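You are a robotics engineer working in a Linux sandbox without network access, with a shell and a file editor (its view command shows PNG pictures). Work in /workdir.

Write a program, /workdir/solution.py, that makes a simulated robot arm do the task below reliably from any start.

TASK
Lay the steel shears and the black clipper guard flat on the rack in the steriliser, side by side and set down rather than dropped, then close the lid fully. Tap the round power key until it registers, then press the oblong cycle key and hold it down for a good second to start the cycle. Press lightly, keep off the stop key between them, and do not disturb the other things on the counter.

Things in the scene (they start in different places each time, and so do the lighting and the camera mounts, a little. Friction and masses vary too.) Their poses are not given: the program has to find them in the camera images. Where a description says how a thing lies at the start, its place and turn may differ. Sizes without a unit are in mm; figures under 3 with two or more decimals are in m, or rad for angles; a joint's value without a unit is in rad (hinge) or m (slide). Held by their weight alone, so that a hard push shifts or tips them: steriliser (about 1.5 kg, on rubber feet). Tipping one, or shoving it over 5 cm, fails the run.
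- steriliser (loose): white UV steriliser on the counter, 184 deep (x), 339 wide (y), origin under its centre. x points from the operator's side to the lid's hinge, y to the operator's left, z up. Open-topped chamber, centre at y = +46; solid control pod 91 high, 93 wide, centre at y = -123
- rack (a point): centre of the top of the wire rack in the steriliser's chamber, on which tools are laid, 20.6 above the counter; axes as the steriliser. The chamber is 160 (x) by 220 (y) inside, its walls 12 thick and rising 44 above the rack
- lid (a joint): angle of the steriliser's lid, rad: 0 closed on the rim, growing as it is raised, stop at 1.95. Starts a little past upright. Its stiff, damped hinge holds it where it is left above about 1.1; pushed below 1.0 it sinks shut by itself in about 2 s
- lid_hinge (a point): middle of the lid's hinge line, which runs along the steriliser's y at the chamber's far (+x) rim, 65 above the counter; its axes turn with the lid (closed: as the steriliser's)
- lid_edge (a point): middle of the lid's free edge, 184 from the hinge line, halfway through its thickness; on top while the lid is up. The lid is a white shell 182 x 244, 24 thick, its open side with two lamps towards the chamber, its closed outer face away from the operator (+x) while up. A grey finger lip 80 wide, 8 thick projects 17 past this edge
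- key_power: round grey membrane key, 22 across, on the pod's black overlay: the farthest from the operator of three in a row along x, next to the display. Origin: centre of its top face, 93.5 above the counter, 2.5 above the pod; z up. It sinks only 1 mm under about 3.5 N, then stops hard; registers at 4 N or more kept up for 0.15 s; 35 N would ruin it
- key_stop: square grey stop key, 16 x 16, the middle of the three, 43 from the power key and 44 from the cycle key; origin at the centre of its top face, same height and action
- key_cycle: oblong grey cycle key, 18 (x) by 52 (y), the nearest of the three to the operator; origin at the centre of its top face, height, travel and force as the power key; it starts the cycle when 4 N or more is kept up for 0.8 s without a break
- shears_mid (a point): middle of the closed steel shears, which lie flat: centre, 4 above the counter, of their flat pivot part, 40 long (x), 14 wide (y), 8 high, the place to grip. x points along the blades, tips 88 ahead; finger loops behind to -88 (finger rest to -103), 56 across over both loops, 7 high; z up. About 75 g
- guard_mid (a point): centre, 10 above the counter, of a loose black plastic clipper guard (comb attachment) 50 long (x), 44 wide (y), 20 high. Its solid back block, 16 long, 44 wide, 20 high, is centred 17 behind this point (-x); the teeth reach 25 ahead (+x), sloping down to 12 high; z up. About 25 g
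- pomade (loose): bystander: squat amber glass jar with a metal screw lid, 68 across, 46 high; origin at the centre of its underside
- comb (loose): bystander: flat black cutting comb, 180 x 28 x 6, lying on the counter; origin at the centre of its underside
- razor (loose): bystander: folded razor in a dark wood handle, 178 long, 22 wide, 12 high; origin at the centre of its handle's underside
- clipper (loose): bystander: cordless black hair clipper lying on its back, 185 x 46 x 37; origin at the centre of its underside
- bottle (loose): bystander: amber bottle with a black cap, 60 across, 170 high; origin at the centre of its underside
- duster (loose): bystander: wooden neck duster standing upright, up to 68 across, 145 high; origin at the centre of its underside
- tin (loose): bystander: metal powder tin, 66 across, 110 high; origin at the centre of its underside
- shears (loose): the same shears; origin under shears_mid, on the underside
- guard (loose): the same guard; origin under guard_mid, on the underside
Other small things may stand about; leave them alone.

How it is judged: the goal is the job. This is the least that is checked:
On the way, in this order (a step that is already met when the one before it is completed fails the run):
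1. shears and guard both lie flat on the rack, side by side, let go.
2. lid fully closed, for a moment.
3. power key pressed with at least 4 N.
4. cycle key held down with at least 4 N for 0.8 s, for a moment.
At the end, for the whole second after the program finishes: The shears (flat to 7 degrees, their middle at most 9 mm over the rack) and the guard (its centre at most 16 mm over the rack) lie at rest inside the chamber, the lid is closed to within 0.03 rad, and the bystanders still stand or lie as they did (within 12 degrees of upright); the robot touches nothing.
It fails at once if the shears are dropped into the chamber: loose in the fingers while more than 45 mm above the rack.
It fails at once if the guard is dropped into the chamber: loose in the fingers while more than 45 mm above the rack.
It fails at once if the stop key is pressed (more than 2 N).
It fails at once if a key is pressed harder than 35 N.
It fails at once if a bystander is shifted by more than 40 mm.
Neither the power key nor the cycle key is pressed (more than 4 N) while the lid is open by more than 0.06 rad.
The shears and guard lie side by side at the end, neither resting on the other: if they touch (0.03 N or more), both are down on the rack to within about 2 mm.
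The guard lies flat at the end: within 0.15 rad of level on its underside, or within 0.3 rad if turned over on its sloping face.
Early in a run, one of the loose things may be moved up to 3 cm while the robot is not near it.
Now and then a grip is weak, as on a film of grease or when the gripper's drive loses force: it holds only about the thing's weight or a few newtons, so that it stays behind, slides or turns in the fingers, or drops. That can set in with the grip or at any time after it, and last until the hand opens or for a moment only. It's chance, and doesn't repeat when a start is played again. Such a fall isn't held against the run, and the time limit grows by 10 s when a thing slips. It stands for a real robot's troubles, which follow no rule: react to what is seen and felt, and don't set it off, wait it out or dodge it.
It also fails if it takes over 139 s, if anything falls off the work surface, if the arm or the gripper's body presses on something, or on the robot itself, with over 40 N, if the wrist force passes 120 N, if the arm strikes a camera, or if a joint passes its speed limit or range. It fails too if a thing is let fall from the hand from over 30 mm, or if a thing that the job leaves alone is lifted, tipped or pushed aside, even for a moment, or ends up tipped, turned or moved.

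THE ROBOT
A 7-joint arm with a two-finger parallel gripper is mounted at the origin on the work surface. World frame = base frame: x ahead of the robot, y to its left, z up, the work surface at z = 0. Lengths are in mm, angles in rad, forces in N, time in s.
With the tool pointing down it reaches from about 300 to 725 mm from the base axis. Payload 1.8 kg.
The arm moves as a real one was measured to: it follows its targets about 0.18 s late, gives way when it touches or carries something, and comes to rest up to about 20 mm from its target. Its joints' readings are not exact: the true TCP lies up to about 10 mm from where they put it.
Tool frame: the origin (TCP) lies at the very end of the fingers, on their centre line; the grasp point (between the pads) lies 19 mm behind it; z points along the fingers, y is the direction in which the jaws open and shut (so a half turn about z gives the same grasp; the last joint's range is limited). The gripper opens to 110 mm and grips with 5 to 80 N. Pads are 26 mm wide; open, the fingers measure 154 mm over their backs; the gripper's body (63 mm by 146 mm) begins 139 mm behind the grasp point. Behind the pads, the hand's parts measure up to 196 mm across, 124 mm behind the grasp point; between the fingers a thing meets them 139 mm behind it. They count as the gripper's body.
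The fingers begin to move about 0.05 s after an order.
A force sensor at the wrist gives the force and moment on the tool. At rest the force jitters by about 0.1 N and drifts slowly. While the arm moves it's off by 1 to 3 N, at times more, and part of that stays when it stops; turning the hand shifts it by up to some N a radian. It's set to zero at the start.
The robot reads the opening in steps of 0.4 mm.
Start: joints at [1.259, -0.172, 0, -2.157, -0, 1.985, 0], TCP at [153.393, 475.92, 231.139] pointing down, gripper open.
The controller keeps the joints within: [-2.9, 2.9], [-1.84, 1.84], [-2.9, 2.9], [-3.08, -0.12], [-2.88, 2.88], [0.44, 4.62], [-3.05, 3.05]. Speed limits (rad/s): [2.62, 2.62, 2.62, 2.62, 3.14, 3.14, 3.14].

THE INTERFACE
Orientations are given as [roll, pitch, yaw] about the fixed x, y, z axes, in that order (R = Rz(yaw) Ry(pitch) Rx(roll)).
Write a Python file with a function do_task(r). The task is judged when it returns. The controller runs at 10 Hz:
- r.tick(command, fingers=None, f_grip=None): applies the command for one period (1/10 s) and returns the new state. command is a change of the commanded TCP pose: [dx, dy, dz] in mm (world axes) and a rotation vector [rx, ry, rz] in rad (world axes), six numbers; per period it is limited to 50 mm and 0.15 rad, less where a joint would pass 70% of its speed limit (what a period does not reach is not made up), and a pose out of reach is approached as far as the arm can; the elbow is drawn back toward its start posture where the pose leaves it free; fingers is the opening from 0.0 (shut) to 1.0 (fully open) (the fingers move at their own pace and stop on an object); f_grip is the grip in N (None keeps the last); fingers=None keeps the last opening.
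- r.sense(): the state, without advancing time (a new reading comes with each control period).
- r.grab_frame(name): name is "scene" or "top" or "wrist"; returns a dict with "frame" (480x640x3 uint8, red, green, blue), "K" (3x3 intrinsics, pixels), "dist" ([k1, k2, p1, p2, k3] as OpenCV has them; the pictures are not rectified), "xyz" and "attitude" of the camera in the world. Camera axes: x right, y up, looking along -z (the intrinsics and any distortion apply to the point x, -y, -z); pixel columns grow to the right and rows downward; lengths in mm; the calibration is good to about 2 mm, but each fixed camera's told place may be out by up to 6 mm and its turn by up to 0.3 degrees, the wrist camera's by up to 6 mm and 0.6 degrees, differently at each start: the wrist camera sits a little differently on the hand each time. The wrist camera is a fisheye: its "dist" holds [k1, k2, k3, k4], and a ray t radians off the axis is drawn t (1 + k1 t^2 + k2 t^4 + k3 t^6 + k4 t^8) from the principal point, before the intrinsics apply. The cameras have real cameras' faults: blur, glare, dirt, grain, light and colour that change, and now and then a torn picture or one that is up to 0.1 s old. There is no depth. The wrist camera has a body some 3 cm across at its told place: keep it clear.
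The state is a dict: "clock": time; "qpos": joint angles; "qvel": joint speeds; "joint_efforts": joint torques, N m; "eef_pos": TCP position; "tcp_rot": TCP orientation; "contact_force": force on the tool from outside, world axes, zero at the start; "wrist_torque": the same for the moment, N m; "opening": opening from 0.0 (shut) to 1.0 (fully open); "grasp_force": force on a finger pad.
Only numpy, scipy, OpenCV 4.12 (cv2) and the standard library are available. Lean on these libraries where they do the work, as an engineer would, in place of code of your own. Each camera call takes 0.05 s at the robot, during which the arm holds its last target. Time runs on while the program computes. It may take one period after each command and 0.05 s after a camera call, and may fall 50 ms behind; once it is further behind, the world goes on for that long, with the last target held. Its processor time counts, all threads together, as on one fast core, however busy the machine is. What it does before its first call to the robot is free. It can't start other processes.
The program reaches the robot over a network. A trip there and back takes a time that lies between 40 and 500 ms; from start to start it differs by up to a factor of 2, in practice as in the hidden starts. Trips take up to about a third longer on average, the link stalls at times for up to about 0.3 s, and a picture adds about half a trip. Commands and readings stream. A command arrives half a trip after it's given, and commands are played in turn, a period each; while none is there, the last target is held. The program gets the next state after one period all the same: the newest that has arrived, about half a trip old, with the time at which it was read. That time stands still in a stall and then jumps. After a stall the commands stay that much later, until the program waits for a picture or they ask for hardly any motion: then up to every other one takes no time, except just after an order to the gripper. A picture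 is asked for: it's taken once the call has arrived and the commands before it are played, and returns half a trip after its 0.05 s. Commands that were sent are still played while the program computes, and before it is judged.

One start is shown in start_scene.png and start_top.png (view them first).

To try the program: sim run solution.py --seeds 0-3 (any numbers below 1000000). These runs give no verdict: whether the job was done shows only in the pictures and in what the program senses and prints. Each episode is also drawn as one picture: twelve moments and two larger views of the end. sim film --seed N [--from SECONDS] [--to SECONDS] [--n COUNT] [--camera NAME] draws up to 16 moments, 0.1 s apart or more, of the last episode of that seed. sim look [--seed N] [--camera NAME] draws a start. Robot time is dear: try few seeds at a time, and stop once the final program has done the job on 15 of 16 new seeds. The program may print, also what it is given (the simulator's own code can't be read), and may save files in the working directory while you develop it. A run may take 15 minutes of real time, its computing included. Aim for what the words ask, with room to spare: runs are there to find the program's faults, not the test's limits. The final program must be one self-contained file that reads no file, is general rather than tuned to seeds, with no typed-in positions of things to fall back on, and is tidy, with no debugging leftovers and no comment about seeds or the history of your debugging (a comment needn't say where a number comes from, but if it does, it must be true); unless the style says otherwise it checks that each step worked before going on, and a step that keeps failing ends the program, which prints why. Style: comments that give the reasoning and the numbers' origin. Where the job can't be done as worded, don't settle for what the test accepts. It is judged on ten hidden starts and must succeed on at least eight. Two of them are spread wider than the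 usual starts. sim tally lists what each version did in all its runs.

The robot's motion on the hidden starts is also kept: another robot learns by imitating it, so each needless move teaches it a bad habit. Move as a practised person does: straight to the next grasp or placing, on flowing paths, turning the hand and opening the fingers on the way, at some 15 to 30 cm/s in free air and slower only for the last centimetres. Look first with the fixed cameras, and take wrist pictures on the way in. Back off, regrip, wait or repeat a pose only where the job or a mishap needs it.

View /workdir/start_scene.png

View /workdir/start_top.png

```bash
cd /workdir; ls -la; sim --help; sim run --help; sim look --help; sim film --help; nproc; python3 -c "import cv2,scipy,numpy;print(cv2.__version__,scipy.__version__,numpy.__version__)"; python3 -c "import matplotlib"
```

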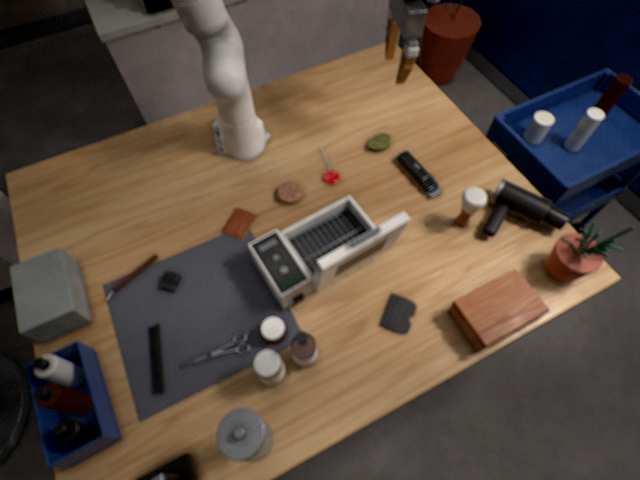

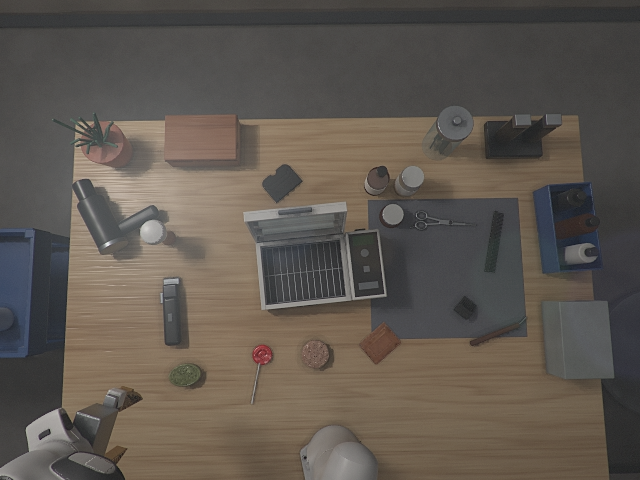

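```text
total 816
drwxr-xr-x  3 agent agent   4096 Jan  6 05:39 .
drwxr-xr-x 23 root  root    4096 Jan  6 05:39 ..
drwxr-xr-x  2 agent agent   4096 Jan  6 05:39 pics
-rw-r--r--  1 agent agent 435387 Jan  1  1970 start_scene.png
-rw-r--r--  1 agent agent 381364 Jan  1  1970 start_top.png
usage: sim [-h] {run,look,film,tally} ...

positional arguments:
  {run,look,film,tally}

options:
  -h, --help            show this help message and exit
usage: sim run [-h] [--seeds SEEDS] [--film] program

positional arguments:
  program

options:
  -h, --help     show this help message and exit
  --seeds SEEDS
  --film
usage: sim look [-h] [--seed SEED] [--camera CAMERA]

options:
  -h, --help       show this help message and exit
  --seed SEED
  --camera CAMERA
usage: sim film [-h] [--seed SEED] [--from START] [--to STOP] [--n N]
                [--camera CAMERA]

options:
  -h, --help       show this help message and exit
  --seed SEED
  --from START
  --to STOP
  --n N
  --camera CAMERA
4
4.12.0 1.16.1 2.3.5
Traceback (most recent call last):
  File "<string>", line 1, in <module>
    import matplotlib
ModuleNotFoundError: No module named 'matplotlib'
```

```bash
cd /workdir; for s in 1 2 3 4 5 6; do sim look --seed $s --camera top; done; sim look --seed 1 --camera wrist; sim look --seed 1; ls -la pics; sim tally
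```

```text
picture: /workdir/pics/look_1.png
picture: /workdir/pics/look_2.png
picture: /workdir/pics/look_3.png
picture: /workdir/pics/look_4.png
picture: /workdir/pics/look_5.png
picture: /workdir/pics/look_6.png
picture: /workdir/pics/look_7.png
picture: /workdir/pics/look_8.png
total 3544
drwxr-xr-x 2 agent agent   4096 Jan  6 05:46 .
drwxr-xr-x 3 agent agent   4096 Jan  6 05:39 ..
-rw-r--r-- 1 agent agent 389913 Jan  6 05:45 look_1.png
-rw-r--r-- 1 agent agent 590426 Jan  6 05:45 look_2.png
-rw-r--r-- 1 agent agent 442872 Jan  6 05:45 look_3.png
-rw-r--r-- 1 agent agent 382878 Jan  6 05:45 look_4.png
-rw-r--r-- 1 agent agent 379877 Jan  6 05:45 look_5.png
-rw-r--r-- 1 agent agent 603000 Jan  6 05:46 look_6.png
-rw-r--r-- 1 agent agent 388572 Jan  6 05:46 look_7.png
-rw-r--r-- 1 agent agent 422574 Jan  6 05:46 look_8.png
no runs yet
```

```bash
cd /workdir; cat > mont.py <<'E'
import sys,cv2,numpy as np
def mont(ims,c):
    h,w=ims[0].shape[:2]
    ims=[cv2.resize(i,(w,h)) for i in ims]
    while len(ims)%c: ims.append(np.zeros_like(ims[0]))
    return np.vstack([np.hstack(ims[i:i+c]) for i in range(0,len(ims),c)])
if __name__=="__main__":
    cv2.imwrite(sys.argv[1],mont([cv2.imread(f) for f in sys.argv[3:]],int(sys.argv[2])))
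E
python3 mont.py m.jpg 3 pics/look_[1-8].png
```

View /workdir/m.jpg

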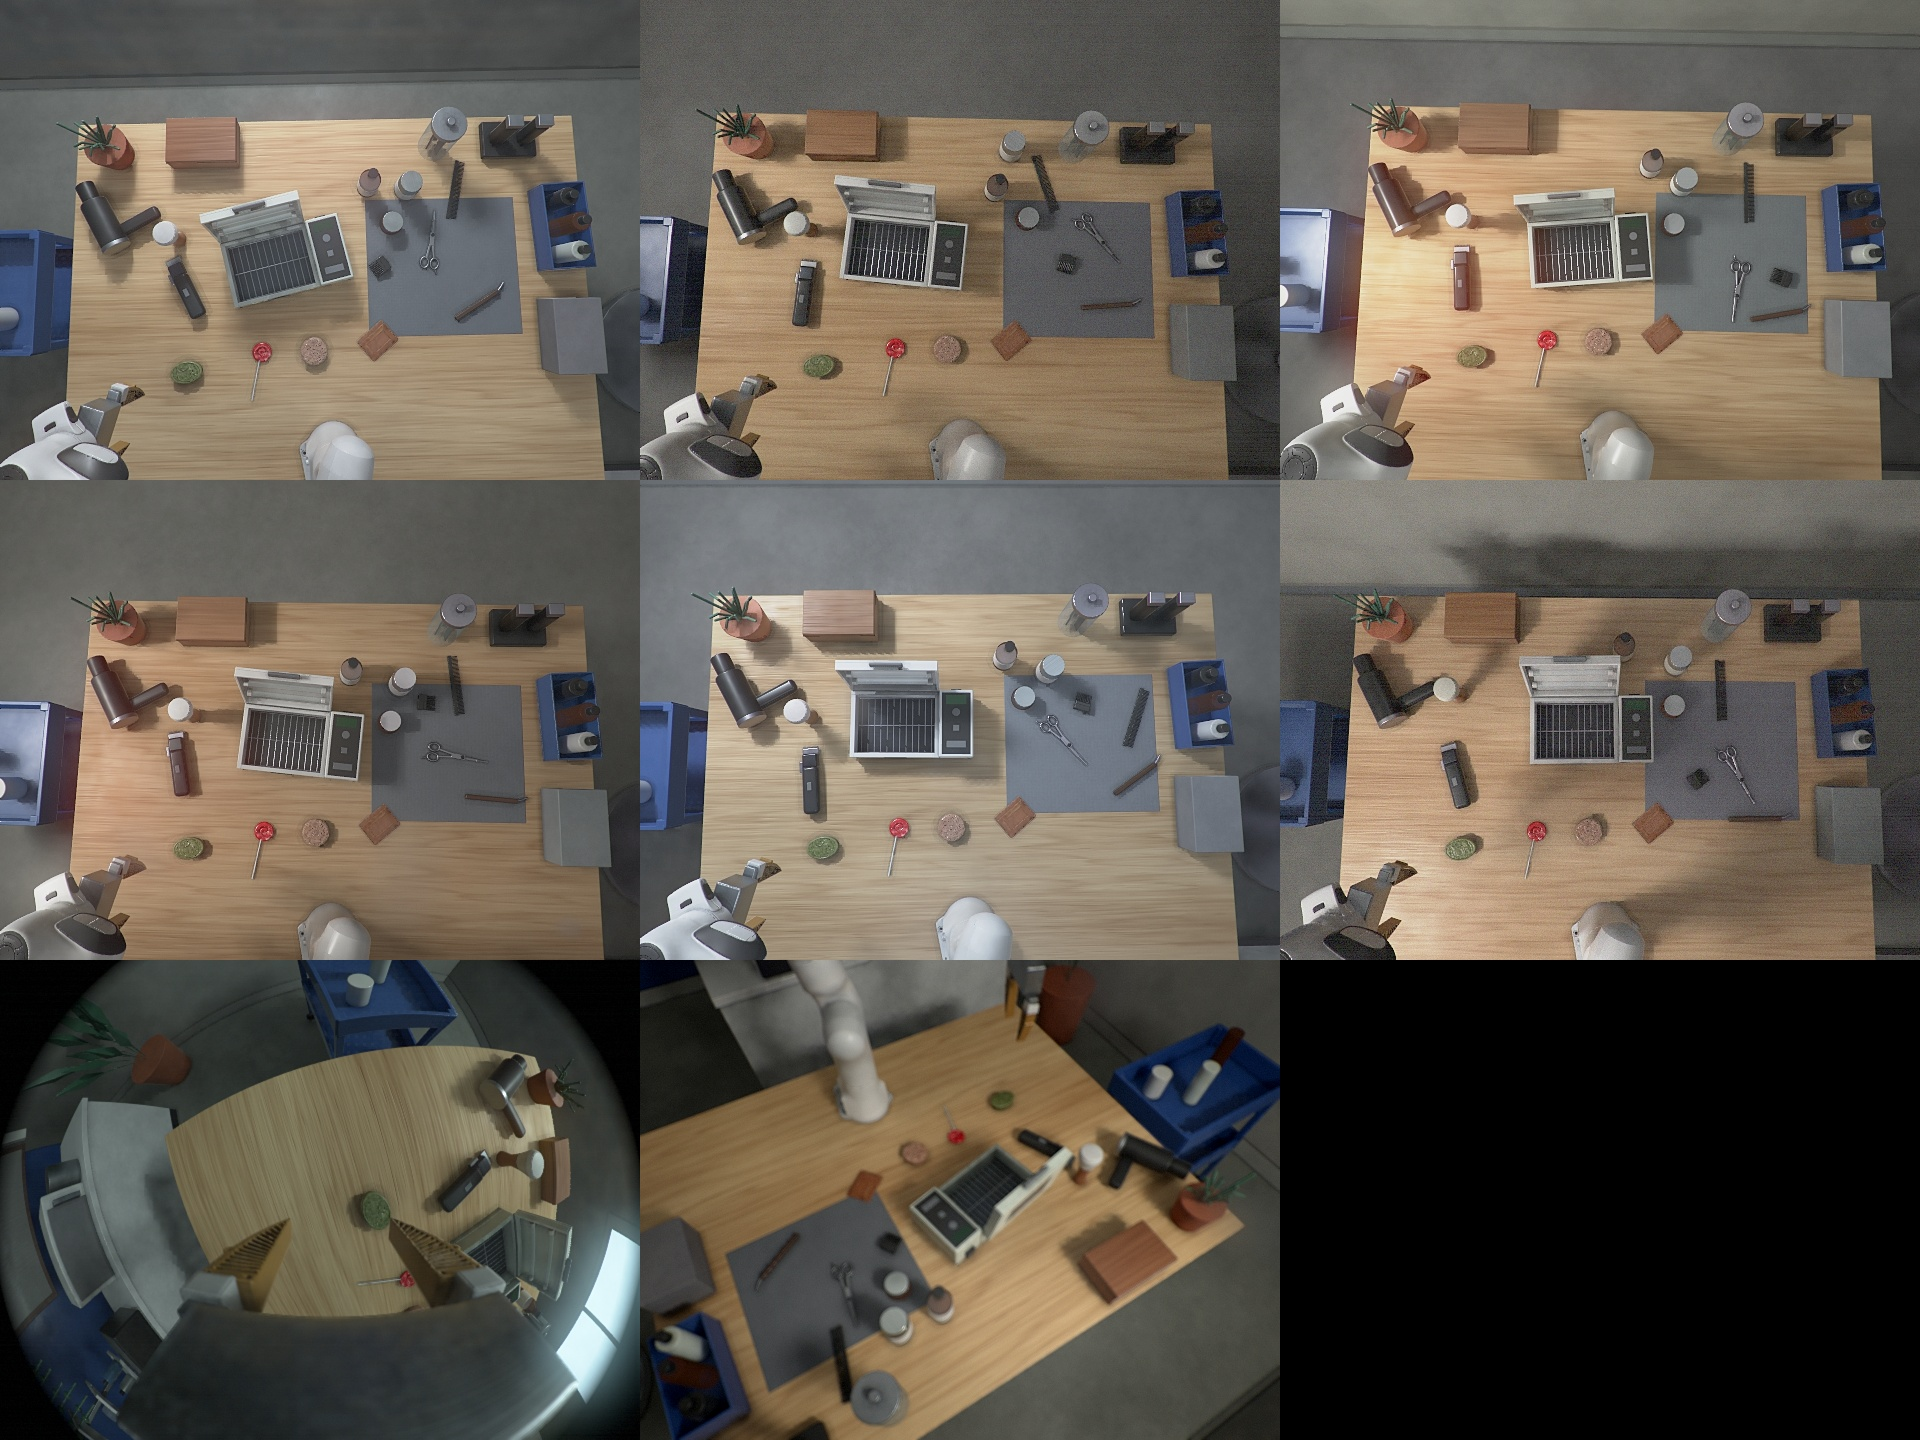

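```bash
cd /workdir; mkdir -p d; cat > p1.py <<'E'
import numpy as np,pickle,time
def do_task(r):
    s=r.sense(); print(s)
    F={}
    for n in ("top","scene","wrist"):
        f=r.grab_frame(n); F[n]=f
        print(n,{k:v for k,v in f.items() if k!="frame"}, r.sense()["clock"])
    pickle.dump((s,F),open("d/p1_%d.pkl"%int(F["top"]["frame"].sum()),"wb"))
E
time sim run p1.py --seeds 1-2; ls d
```

```text
seed 1: ran (3.23 s)
  peaks (forces smoothed over 0.04 s; joint_speed as a share of its limit): {'wrist_N': 0.03, 'joint_speed': 0.0}
  printed:
    {'clock': 0.0, 'qpos': array([ 1.25900037e+00, -1.68731251e-01,  4.45364608e-07, -2.15617003e+00,
            1.01950023e-06,  1.98542602e+00, -5.40578349e-07]), 'qvel': array([-0.00129146, -0.00021875,  0.00150205,  0.00146368,  0.00093211,
            0.00091266,  0.00057682]), 'joint_efforts': array([-8.77785904e-03, -2.73632342e+01, -1.49874014e-01,  2.52718630e+01,
            7.54316026e-01,  2.66111872e+00, -4.74736432e-02]), 'eef_pos': array([153.41375792, 475.98527873, 229.93079031]), 'tcp_rot': array([-3.14159180e+00,  2.01275638e-03,  1.25900094e+00]), 'contact_force': array([0., 0., 0.]), 'wrist_torque': array([ 0.00520928, -0.01191858,  0.00352623]), 'grasp_force': 0.0, 'opening': 1.0002533936651583}
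    top {'K': array([[457.91333333,   0.        , 319.5       ],
           [  0.        , 457.91333333, 239.5       ],
           [  0.        ,   0.        ,   1.        ]]), 'dist': array([0., 0., 0., 0., 0.]), 'xyz': array([ 413.57762372,   33.92949768, 1332.74391484]), 'attitude': array([ 0.12140511,  0.00211715, -1.5911873 ])} 0.4417
    scene {'K': array([[412.52,   0.  , 319.5 ],
           [  0.  , 412.52, 239.5 ],
           [  0.  ,   0.  ,   1.  ]]), 'dist': array([-0.,  0.,  0.,  0.,  0.]), 'xyz': array([1003.17672845, -225.14997954, 1043.4839712 ]), 'attitude': array([ 0.53135795, -0.00463626,  1.04631777])} 1.05
    wrist {'K': array([[213.93,   0.  , 331.07],
           [  0.  , 214.31, 243.52],
           [  0.  ,   0.  ,   1.  ]]), 'dist': array([-0.01835, -0.00654,  0.00138, -0.0001 ]), 'xyz': array([164.58589983, 559.19902802, 451.06540272]), 'attitude': array([-2.48490121e-01, -1.42006284e-04, -3.13232275e-01])} 1.65
seed 2: ran (3.29 s)
  peaks (forces smoothed over 0.04 s; joint_speed as a share of its limit): {'wrist_N': 0.03, 'joint_speed': 0.0}
  printed:
    {'clock': 0.0, 'qpos': array([ 1.25900230e+00, -1.68731201e-01,  1.36734450e-06, -2.15616873e+00,
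           -5.40131475e-07,  1.98542717e+00,  4.14774704e-07]), 'qvel': array([ 1.14439499e-03,  4.39192700e-04,  7.09832617e-04, -1.16509893e-03,
            7.28540511e-04,  7.12425820e-05,  6.70813359e-05]), 'joint_efforts': array([-1.05951170e-02, -2.73741771e+01, -1.67692050e-01,  2.52575414e+01,
            7.46962357e-01,  2.65734904e+00, -6.01822649e-02]), 'eef_pos': array([153.41313402, 475.98647771, 229.93147636]), 'tcp_rot': array([3.14159193e+00, 2.01036215e-03, 1.25900345e+00]), 'contact_force': array([0., 0., 0.]), 'wrist_torque': array([ 0.00131194,  0.00684447, -0.00372775]), 'grasp_force': 0.0, 'opening': 1.0002533936651583}
    top {'K': array([[457.91333333,   0.        , 319.5       ],
           [  0.        , 457.91333333, 239.5       ],
           [  0.        ,   0.        ,   1.        ]]), 'dist': array([0., 0., 0., 0., 0.]), 'xyz': array([ 424.84439635,   50.40400761, 1339.62298933]), 'attitude': array([ 0.11688491, -0.02615289, -1.55868538])} 0.4417
    scene {'K': array([[412.52,   0.  , 319.5 ],
           [  0.  , 412.52, 239.5 ],
           [  0.  ,   0.  ,   1.  ]]), 'dist': array([-0.,  0.,  0.,  0.,  0.]), 'xyz': array([1018.68452681, -193.93579603, 1065.148077  ]), 'attitude': array([0.50326274, 0.01082748, 1.10763001])} 1.1
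    wrist {'K': array([[213.93,   0.  , 331.07],
           [  0.  , 214.31, 243.52],
           [  0.  ,   0.  ,   1.  ]]), 'dist': array([-0.01835, -0.00654,  0.00138, -0.0001 ]), 'xyz': array([164.57658574, 559.19545718, 451.06822919]), 'attitude': array([-2.48490100e-01, -1.42070550e-04, -3.13232659e-01])} 1.7833
2 run
p1_103153204.pkl
p1_88994300.pkl

real	0m4.096s
user	0m0.022s
sys	0m0.009s
```

```bash
cd /workdir; cat > cam.py <<'E'
import numpy as np,cv2
from scipy.spatial.transform import Rotation as Rot
class View:
    def __init__(s,f):
        s.img=f["frame"];s.K=np.array(f["K"]);s.d=np.array(f["dist"]);s.c=np.array(f["xyz"],float)
        s.R=Rot.from_euler("xyz",f["attitude"]).as_matrix()*[1,-1,-1]
    def project(s,P):
        p=(np.asarray(P,float)-s.c)@s.R
        if len(s.d)==4:
            r=np.hypot(p[...,0],p[...,1])+1e-9;t=np.arctan2(r,p[...,2]);t2=t*t
            k=t*(1+t2*(s.d[0]+t2*(s.d[1]+t2*(s.d[2]+t2*s.d[3]))))/r
        else: k=1/p[...,2]
        return p[...,:2]*k[...,None]*[s.K[0,0],s.K[1,1]]+s.K[:2,2]
    def ortho(s,cx,cy,z,hx,hy,res,yaw=0):
        a,b=np.meshgrid(np.arange(hx,-hx,-res),np.arange(hy,-hy,-res),indexing="ij")
        c,n=np.cos(yaw),np.sin(yaw)
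        uv=s.project(np.dstack([cx+c*a-n*b,cy+n*a+c*b,0*a+z])).astype(np.float32)
        return cv2.remap(s.img,uv,None,cv2.INTER_CUBIC)
E
python3 - <<'E'
import pickle
from cam import *
s,F=pickle.load(open("d/p1_103153204.pkl","rb"))
print(F["top"]["xyz"])
a=View(F["top"]).ortho(500,-150,0,250,400,.5);b=View(F["scene"]).ortho(500,-150,0,250,400,.5)
cv2.imwrite("m.jpg",np.vstack([a,b])[...,::-1])
cv2.imwrite("m2.jpg",cv2.resize(F["wrist"]["frame"][200:400,150:550,::-1],None,fx=4,fy=4,interpolation=cv2.INTER_CUBIC))
v=View(F["wrist"]);R=Rot.from_euler("xyz",s["tcp_rot"]).as_matrix()
print(R.T@(v.c-s["eef_pos"]),R.T@v.R, v.project(s["eef_pos"]+np.array([[0,55,0],[0,-55,0]])@R.T))
E
```

View /workdir/m.jpg

View /workdir/m2.jpg

```text
[ 413.57762372   33.92949768 1332.74391484]
[  82.18354112  -14.8940316  -221.30046323] [[-1.43717121e-03 -9.69776871e-01 -2.43989250e-01]
 [ 9.99998957e-01 -1.42788868e-03 -2.14912337e-04]
 [-1.39972475e-04 -2.43989305e-01  9.69777913e-01]] [[392.73738947 266.12317856]
 [295.10349548 266.71449368]]
```

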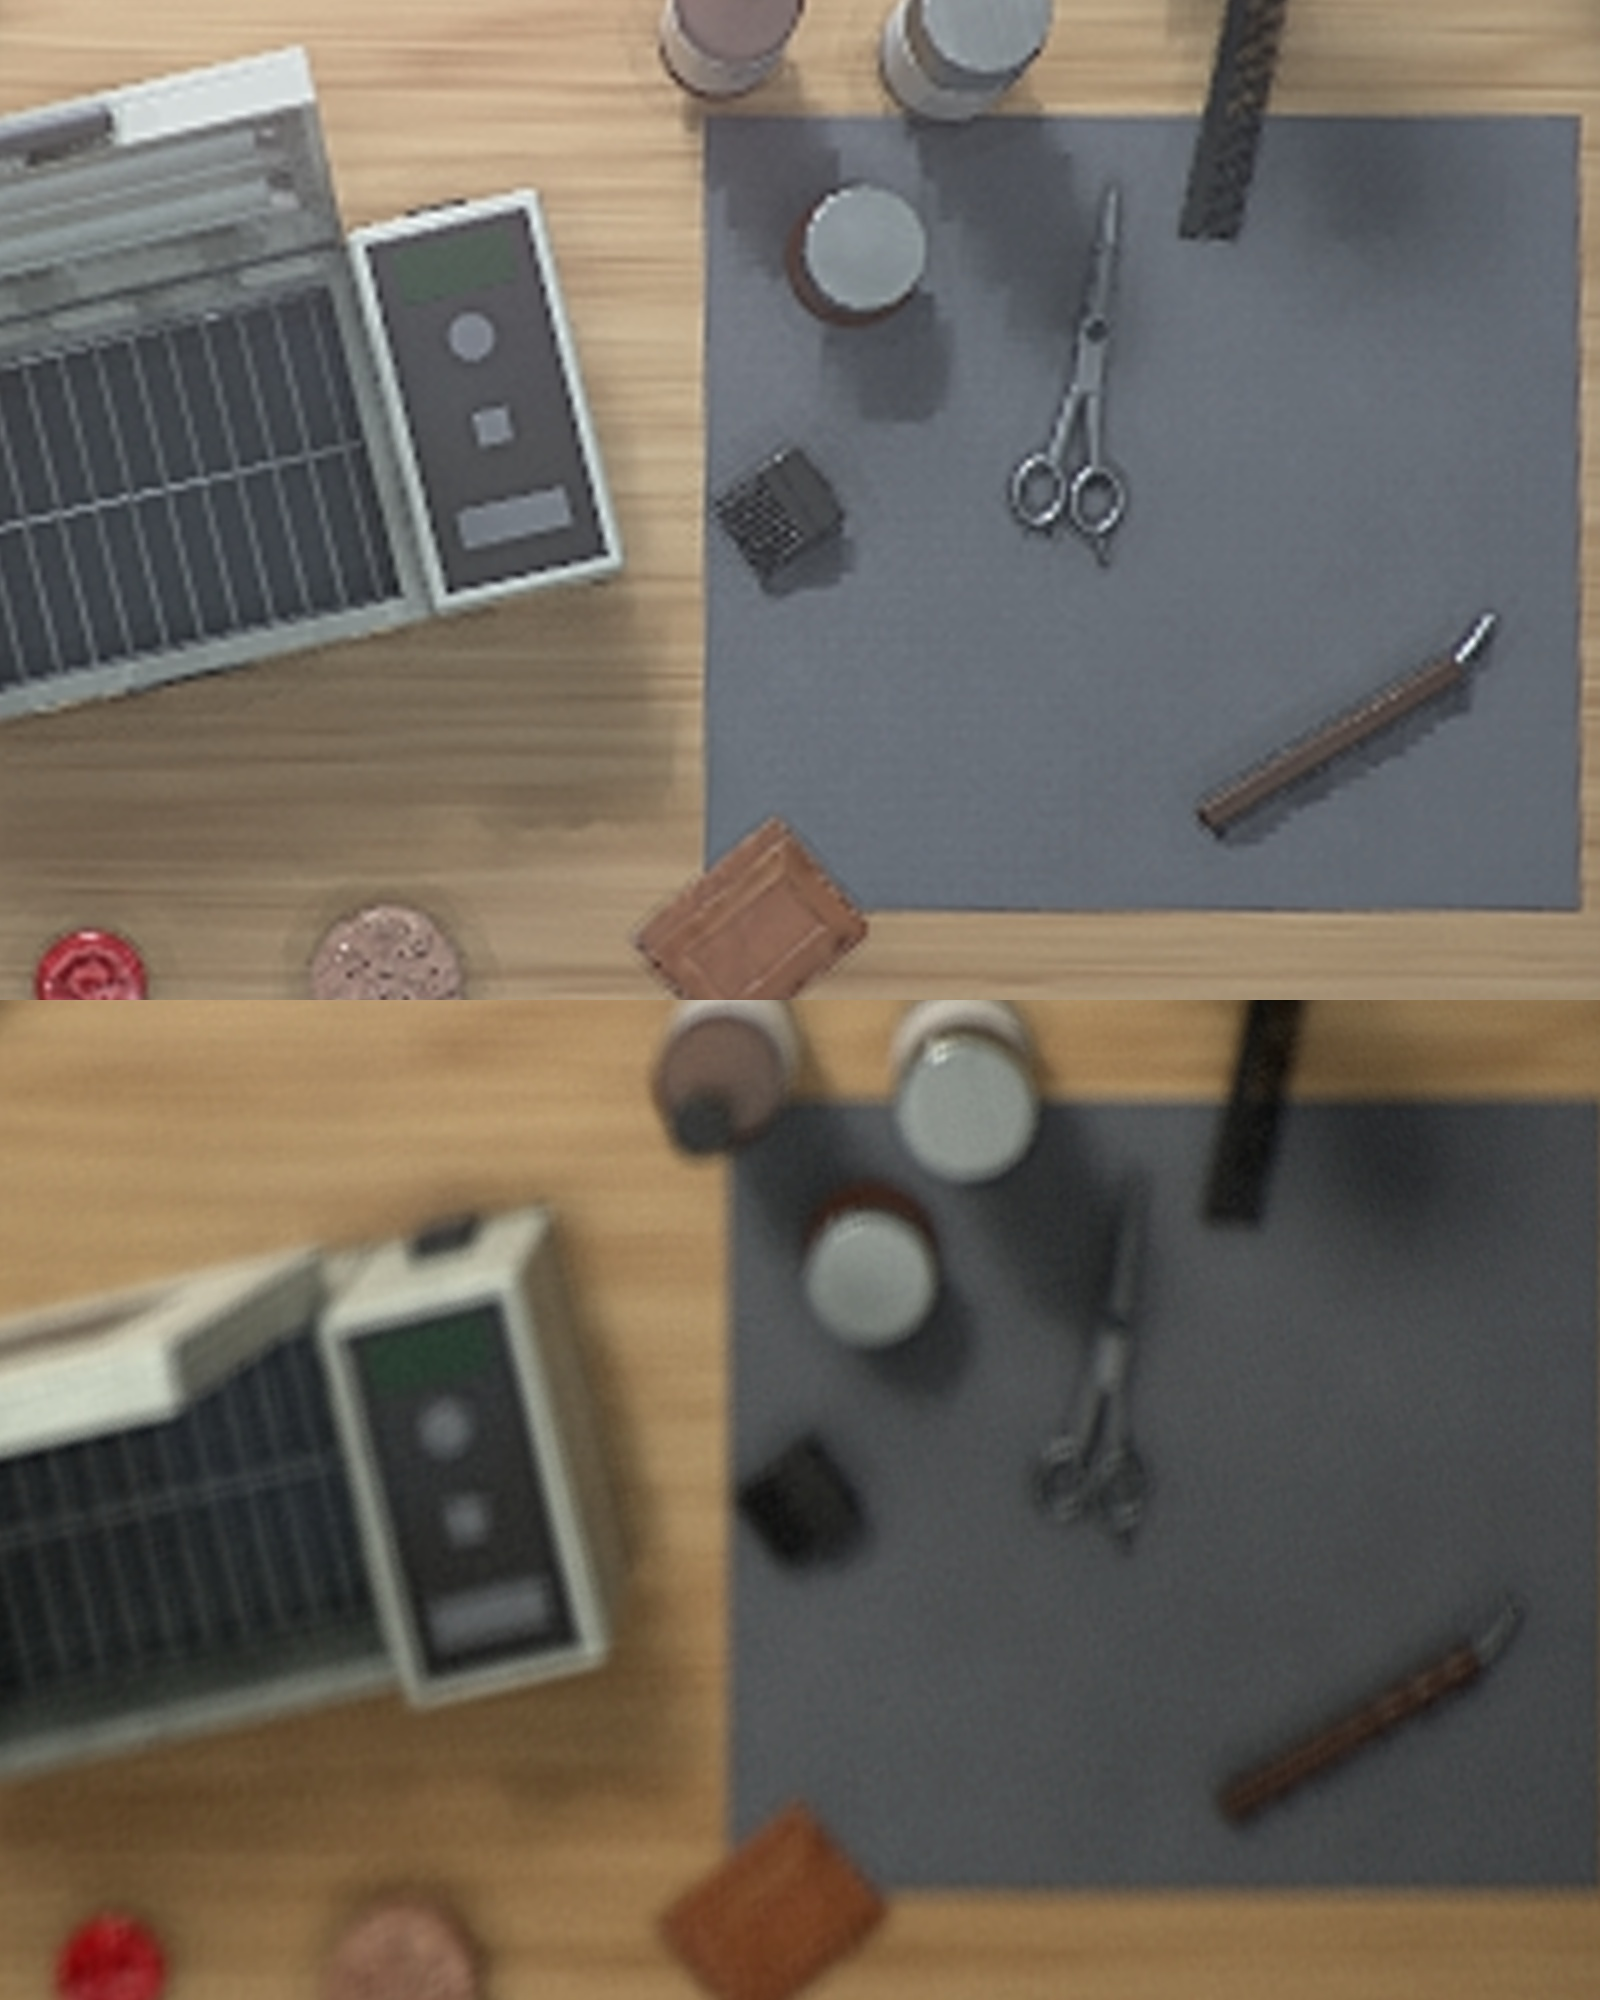

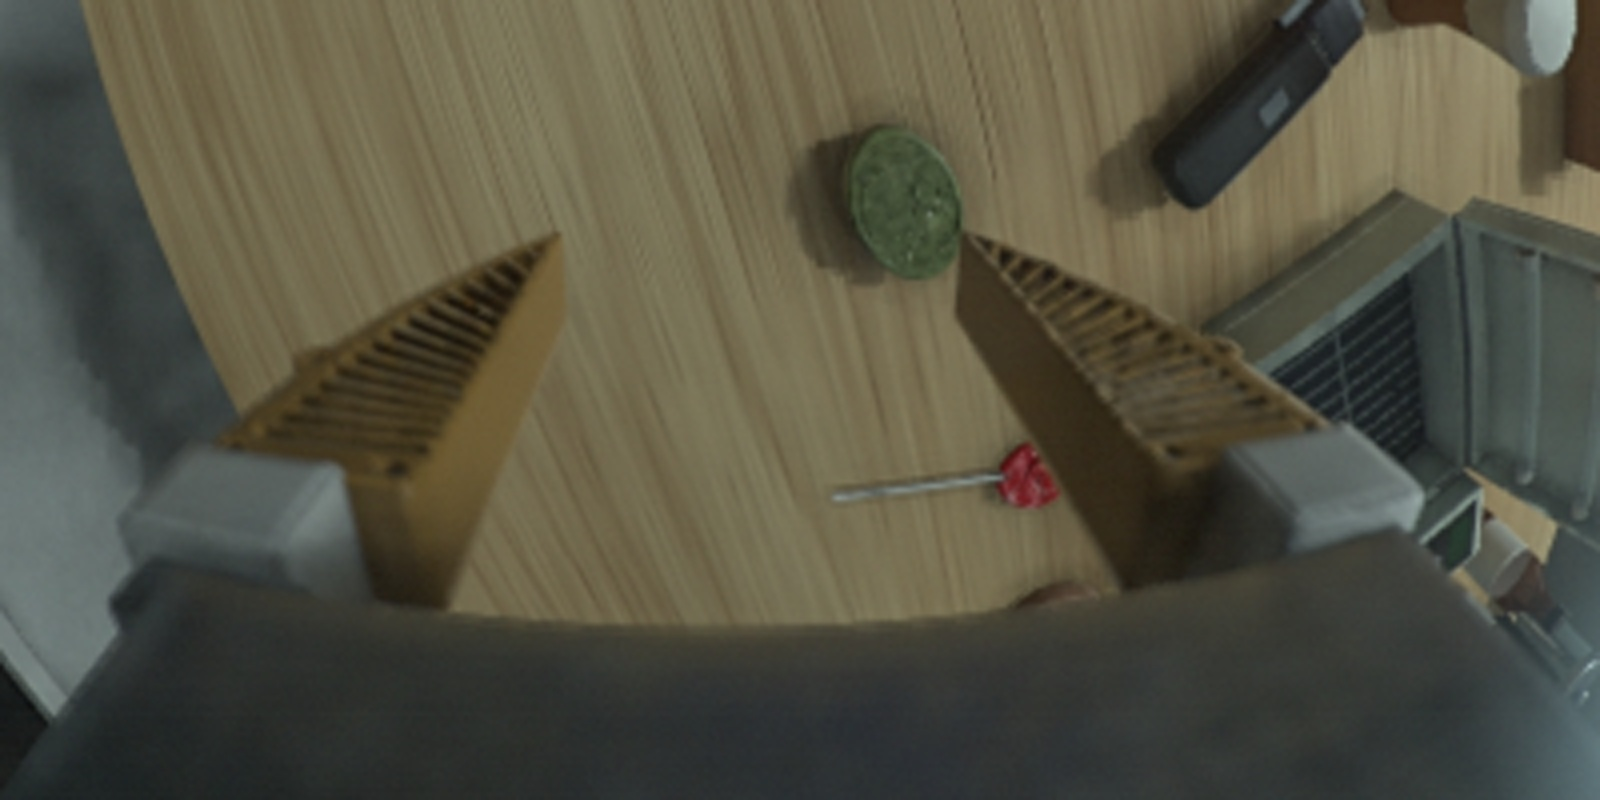

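```bash
cd /workdir; cat > plib.py <<'E'
import numpy as np,pickle,time
from scipy.spatial.transform import Rotation as Rot
class A:
    def __init__(a,r):
        a.r=r;a.s=r.sense();a.c=np.array([153.393,475.92,231.139,1.259]);a.L=[];a.P=[]
    def tick(a,c,f=None,g=None):
        d=np.array(c)-a.c;a.c=np.array(c,float)
        a.s=a.r.tick([*d[:3],0,0,d[3]],None if f is None else f/110,g);a.L.append((a.c.copy(),a.s))
    def pos(a):
        y=a.s["tcp_rot"][2];return np.r_[a.s["eef_pos"],a.c[3]+(y-a.c[3]+np.pi)%(2*np.pi)-np.pi]
    def move(a,c,f=None,v=250):
        c=np.array(c,float);c0=a.c.copy();n=int(max(np.linalg.norm((c-c0)[:3])/v,abs(c[3]-c0[3])/1.2)*15)+3
        for i in range(1,n+1):
            t=i/n;a.tick(c0+(c-c0)*t*t*(3-2*t),f)
    def wait(a,n,f=None,g=None):
        for i in range(n):a.tick(a.c,f,g)
    def go(a,c,f=None,v=250):
        a.move(np.array(c)+a.c-a.pos(),f,v);a.wait(6);print("go",np.round(a.pos()-c,2),np.round(a.pos()-a.c,2),np.round(a.s["tcp_rot"],3),a.s["contact_force"].round(1))
        for i in range(12):a.tick(a.c+.2*(c-a.pos()))
        print("  ",np.round(a.pos()-c,2),np.round(a.pos()-a.c,2))
    def pic(a,n="wrist"):
        f=a.r.grab_frame(n);a.s=a.r.sense();a.P.append((n,f,a.s))
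    def touch(a,F=6,step=1.,n=50):
        f0=a.s["contact_force"][2]
        for i in range(n):
            a.tick(a.c-[0,0,step,0]);print("  t %.2f c %.1f"%(a.s["clock"],a.c[2]),a.pos().round(2),a.s["contact_force"].round(1))
            if a.s["contact_force"][2]-f0>F:break
        for i in range(6):
            a.wait(1);print("  w %.2f c %.1f"%(a.s["clock"],a.c[2]),a.pos().round(2),a.s["contact_force"].round(1))
E
cat plib.py - > p2.py <<'E'
def do_task(r):
    a=A(r)
    a.pic("top");a.pic()
    a.move([400,100,260,.5],40)
    a.go([570,-295,150,-.145]);a.pic()
    a.go([570,-295,60,-.145]);a.pic()
    a.go([570,-295,22,-.145]);a.pic()
    a.touch();a.pic()
    a.move(a.c+[0,0,4,0])
    for i in range(12):
        a.wait(1,0,30);print(a.s["opening"]*110,a.s["grasp_force"],a.s["contact_force"].round(1),a.pos().round(1))
    a.pic()
    a.go([570,-295,150,-.145]);a.pic()
    a.go([491,-137,150,2.2-np.pi]);a.pic()
    a.go([491,-137,70,2.2-np.pi]);a.pic()
    a.go([491,-137,150,2.2-np.pi])
    a.go([490,170,130,.236-np.pi/2]);a.pic();a.pic("top");a.pic("scene")
    a.go([490,170,90,.236-np.pi/2]);a.pic()
    pickle.dump((a.L,a.P),open("d/p2.pkl","wb"))
E
time sim run p2.py --seeds 1
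```

```text
seed 1: ran (47.37 s)
  peaks (forces smoothed over 0.04 s; joint_speed as a share of its limit): {'wrist_N': 13.98, 'joint_speed': 0.35}
  printed:
    go [ 24.8  -53.     5.71  -0.07] [-5.49 -1.05 -5.11  0.02] [ 3.127 -0.009 -0.211] [-0.6 -0.1 -0.3]
       [11.   -3.75 -1.65 -0.  ] [ 4.891e+01 -5.879e+01 -4.760e+00 -5.000e-02]
    go [-1.696e+01  2.480e+00 -4.000e-02  1.000e-02] [-13.82   1.94  -4.64   0.02] [ 3.138  0.022 -0.138] [-0.7  0.3 -0.6]
       [ 3.88  1.44  3.02 -0.  ] [-14.26   4.86   0.38   0.03]
    go [ 1.1   0.21  2.77 -0.02] [-0.99  1.44 -1.21 -0.  ] [-3.131  0.016 -0.164] [-1.2  0.4 -1.4]
       [ 0.14  0.31 -0.55 -0.01] [-0.98  3.41 -5.04 -0.03]
      t 16.49 c 25.5 [ 5.6957e+02 -2.9570e+02  2.1400e+01 -1.4000e-01] [-0.9  0.1  0.2]
      t 16.59 c 24.5 [ 5.6958e+02 -2.9567e+02  2.1400e+01 -1.4000e-01] [-0.7  0.   0.1]
      t 16.69 c 23.5 [ 5.6960e+02 -2.9563e+02  2.1400e+01 -1.4000e-01] [-0.7 -0.   0.2]
      t 16.78 c 22.5 [ 5.6961e+02 -2.9562e+02  2.1400e+01 -1.4000e-01] [-0.9  0.  -0. ]
      t 16.86 c 21.5 [ 5.6961e+02 -2.9562e+02  2.1400e+01 -1.4000e-01] [-0.8  0.1 -0. ]
      t 16.96 c 20.5 [ 5.6961e+02 -2.9562e+02  2.1400e+01 -1.4000e-01] [-0.7 -0.   0. ]
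      t 17.07 c 19.5 [ 5.6964e+02 -2.9564e+02  2.1410e+01 -1.4000e-01] [-0.7 -0.1 -0.1]
      t 17.19 c 18.5 [ 5.6973e+02 -2.9568e+02  2.1430e+01 -1.4000e-01] [-0.8  0.2 -0. ]
      t 17.29 c 17.5 [ 5.6982e+02 -2.9573e+02  2.1450e+01 -1.4000e-01] [-0.7 -0.  -0. ]
      t 17.39 c 16.5 [ 5.6989e+02 -2.9579e+02  2.1440e+01 -1.4000e-01] [-0.6 -0.1 -0.1]
      t 17.48 c 15.5 [ 5.6987e+02 -2.9579e+02  2.1240e+01 -1.4000e-01] [-0.7  0.2  0.1]
      t 17.58 c 14.5 [ 5.6972e+02 -2.9572e+02  2.0710e+01 -1.4000e-01] [-0.6  0.1  0.1]
      t 17.62 c 13.5 [ 5.6967e+02 -2.9570e+02  2.0460e+01 -1.4000e-01] [-0.8  0.2  0. ]
      t 17.68 c 12.5 [ 5.6958e+02 -2.9565e+02  1.9870e+01 -1.4000e-01] [-1.   0.2  0.1]
      t 17.89 c 11.5 [ 5.6944e+02 -2.9560e+02  1.7600e+01 -1.4000e-01] [-0.6  0.3  0.4]
      t 17.98 c 10.5 [ 5.6943e+02 -2.9561e+02  1.6680e+01 -1.4000e-01] [-0.7  0.1  0.2]
      t 18.09 c 9.5 [ 5.6944e+02 -2.9563e+02  1.5440e+01 -1.4000e-01] [-0.4 -0.2  0.2]
      t 18.19 c 8.5 [ 5.6945e+02 -2.9565e+02  1.4430e+01 -1.4000e-01] [-0.5  0.   0.4]
      t 18.30 c 7.5 [ 5.6945e+02 -2.9567e+02  1.3370e+01 -1.4000e-01] [-0.5  0.2  0.1]
      t 18.38 c 6.5 [ 5.6946e+02 -2.9568e+02  1.2630e+01 -1.4000e-01] [-0.5 -0.1  0.4]
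      t 18.48 c 5.5 [ 5.6946e+02 -2.9569e+02  1.1640e+01 -1.4000e-01] [-0.8 -0.   0.4]
      t 18.58 c 4.5 [ 5.6951e+02 -2.9574e+02  1.0700e+01 -1.4000e-01] [-0.8  0.2  1.1]
      t 18.68 c 3.5 [ 5.6957e+02 -2.9577e+02  1.0530e+01 -1.4000e-01] [-0.9  0.2  1.3]
      t 18.77 c 2.5 [ 5.6958e+02 -2.9577e+02  1.0500e+01 -1.4000e-01] [-1.   0.2  1.5]
      t 18.85 c 1.5 [ 5.6959e+02 -2.9578e+02  1.0390e+01 -1.4000e-01] [-0.7  0.4  1.9]
      t 18.95 c 0.5 [ 5.6961e+02 -2.9580e+02  1.0140e+01 -1.4000e-01] [-0.8  0.3  2.2]
      t 19.00 c -0.5 [ 5.6963e+02 -2.9581e+02  1.0040e+01 -1.4000e-01] [-1.1  0.3  2.6]
      t 19.10 c -1.5 [ 5.6964e+02 -2.9582e+02  9.8800e+00 -1.4000e-01] [-1.2  0.6  3.1]
      t 19.23 c -2.5 [ 5.6966e+02 -2.9583e+02  9.6600e+00 -1.4000e-01] [-1.1  0.3  3.6]
      t 19.36 c -3.5 [ 5.6967e+02 -2.9584e+02  9.4600e+00 -1.4000e-01] [-1.4  0.6  4.3]
      t 19.43 c -4.5 [ 5.6968e+02 -2.9585e+02  9.3600e+00 -1.4000e-01] [-1.3  0.6  4.7]
      t 19.51 c -5.5 [ 5.6969e+02 -2.9585e+02  9.2400e+00 -1.4000e-01] [-1.4  0.6  5.2]
      t 19.61 c -6.5 [ 5.6970e+02 -2.9585e+02  9.1000e+00 -1.4000e-01] [-1.7  0.6  5.6]
      t 19.71 c -7.5 [ 5.6972e+02 -2.9579e+02  8.9400e+00 -1.4000e-01] [-1.6  0.8  5.6]
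      t 19.89 c -8.5 [ 5.6982e+02 -2.9566e+02  8.5400e+00 -1.4000e-01] [-1.9  1.1  6.8]
      w 19.99 c -8.5 [ 5.6982e+02 -2.9564e+02  8.4300e+00 -1.4000e-01] [-1.7  0.8  5.9]
      w 20.08 c -8.5 [ 5.7002e+02 -2.9545e+02  5.6000e+00 -1.4000e-01] [-1.   0.4  0.7]
      w 20.18 c -8.5 [ 5.7054e+02 -2.9574e+02  4.1100e+00 -1.4000e-01] [-4.1  2.1  8.3]
      w 20.28 c -8.5 [ 5.7043e+02 -2.9571e+02  4.0300e+00 -1.4000e-01] [-2.5  1.4  8.3]
      w 20.35 c -8.5 [ 5.7043e+02 -2.9572e+02  4.0300e+00 -1.4000e-01] [-2.1  1.3  8.2]
      w 20.45 c -8.5 [ 5.7043e+02 -2.9572e+02  4.0300e+00 -1.4000e-01] [-1.9  1.4  8.1]
    39.94642533936651 4.1032288018323015 [-2.2  1.1  8.3] [ 5.704e+02 -2.957e+02  4.000e+00 -1.000e-01]
    39.94642533936651 4.102634781047527 [-2.3  1.2  8.4] [ 5.704e+02 -2.957e+02  4.000e+00 -1.000e-01]
    39.94642533936651 4.103017985398765 [-2.1  1.   8.4] [ 5.704e+02 -2.957e+02  4.000e+00 -1.000e-01]
    39.94642533936651 4.104069191580493 [-2.1  1.1  8.2] [ 5.704e+02 -2.957e+02  4.000e+00 -1.000e-01]
    35.39113122171946 3.2973294289149635 [-1.8 -2.3  6.3] [ 5.704e+02 -2.963e+02  4.100e+00 -1.000e-01]
    7.358552036199095 2.834333278296981 [-0.8 -0.7  5.5] [ 5.706e+02 -2.998e+02  4.100e+00 -1.000e-01]
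    0.700814479638009 2.6565002763527445 [-1.  -0.1  5.6] [ 5.705e+02 -3.007e+02  4.100e+00 -1.000e-01]
    0.3504072398190045 2.710791782301385 [-1.6 -0.7  5.7] [ 5.706e+02 -3.005e+02  4.100e+00 -1.000e-01]
    0.3504072398190045 2.8297257417580113 [-1.7 -0.5  5.7] [ 5.706e+02 -3.005e+02  4.100e+00 -1.000e-01]
    0.3504072398190045 2.7631550427759066 [-1.6 -0.6  5.6] [ 5.706e+02 -3.005e+02  4.100e+00 -1.000e-01]
    0.3504072398190045 2.7617421542527154 [-1.7 -0.7  5.7] [ 5.706e+02 -3.005e+02  4.100e+00 -1.000e-01]
    0.3504072398190045 2.7905391674721614 [-1.3 -0.6  5.7] [ 5.706e+02 -3.005e+02  4.100e+00 -1.000e-01]
    go [ 4.980e+00 -9.000e-02 -1.434e+01  1.000e-02] [ 4.46 -2.5  -5.69 -0.  ] [ 3.141 -0.017 -0.131] [-0.6  0.2  0.8]
       [ 2.27  1.3  -6.57  0.01] [ 1.162e+01 -2.000e-01 -3.043e+01  3.000e-02]
    go [-3.87 -0.24  6.51  0.01] [ 2.18 -1.2  -3.3   0.03] [ 3.129  0.024 -0.929] [-0.8  1.1  0.2]
       [-4.76  0.72  4.57 -0.01] [-1.211e+01  5.300e-01  9.030e+00  1.000e-02]
    go [ 3.57  0.33  2.31 -0.01] [-3.57  1.89  1.7   0.01] [ 3.138  0.02  -0.949] [-0.9  0.3 -1.2]
       [ 3.54 -0.49 -3.45 -0.01] [ 5.170e+00  1.550e+00 -1.128e+01 -1.000e-02]
    go [ 0.62 -0.33 -4.31 -0.  ] [  5.6    0.22 -10.8   -0.02] [-3.131 -0.005 -0.946] [-0.5  0.6  1.9]
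       [-0.18  0.04  1.92  0.  ] [ 4.84  0.16 -1.39 -0.02]
    go [-15.41  -6.08  -0.6    0.04] [-10.57  -5.92  -1.99   0.02] [ 3.125 -0.004 -1.292] [-0.9  1.6  0. ]
       [-1.62  1.33  0.4   0.  ] [-27.67  -8.49  -2.54   0.06]
    go [ 1.77  1.48  3.1  -0.04] [-3.66  1.04 -0.74 -0.02] [ 3.117e+00  3.000e-03 -1.370e+00] [-1.2  0.9 -0.3]
       [ 1.08 -0.32  0.54  0.  ] [-2.65  0.74 -1.42 -0.04]
seed 1 drawn, picture: /workdir/pics/film_3_1.png
1 run

real	0m38.452s
user	0m0.023s
sys	0m0.007s
```

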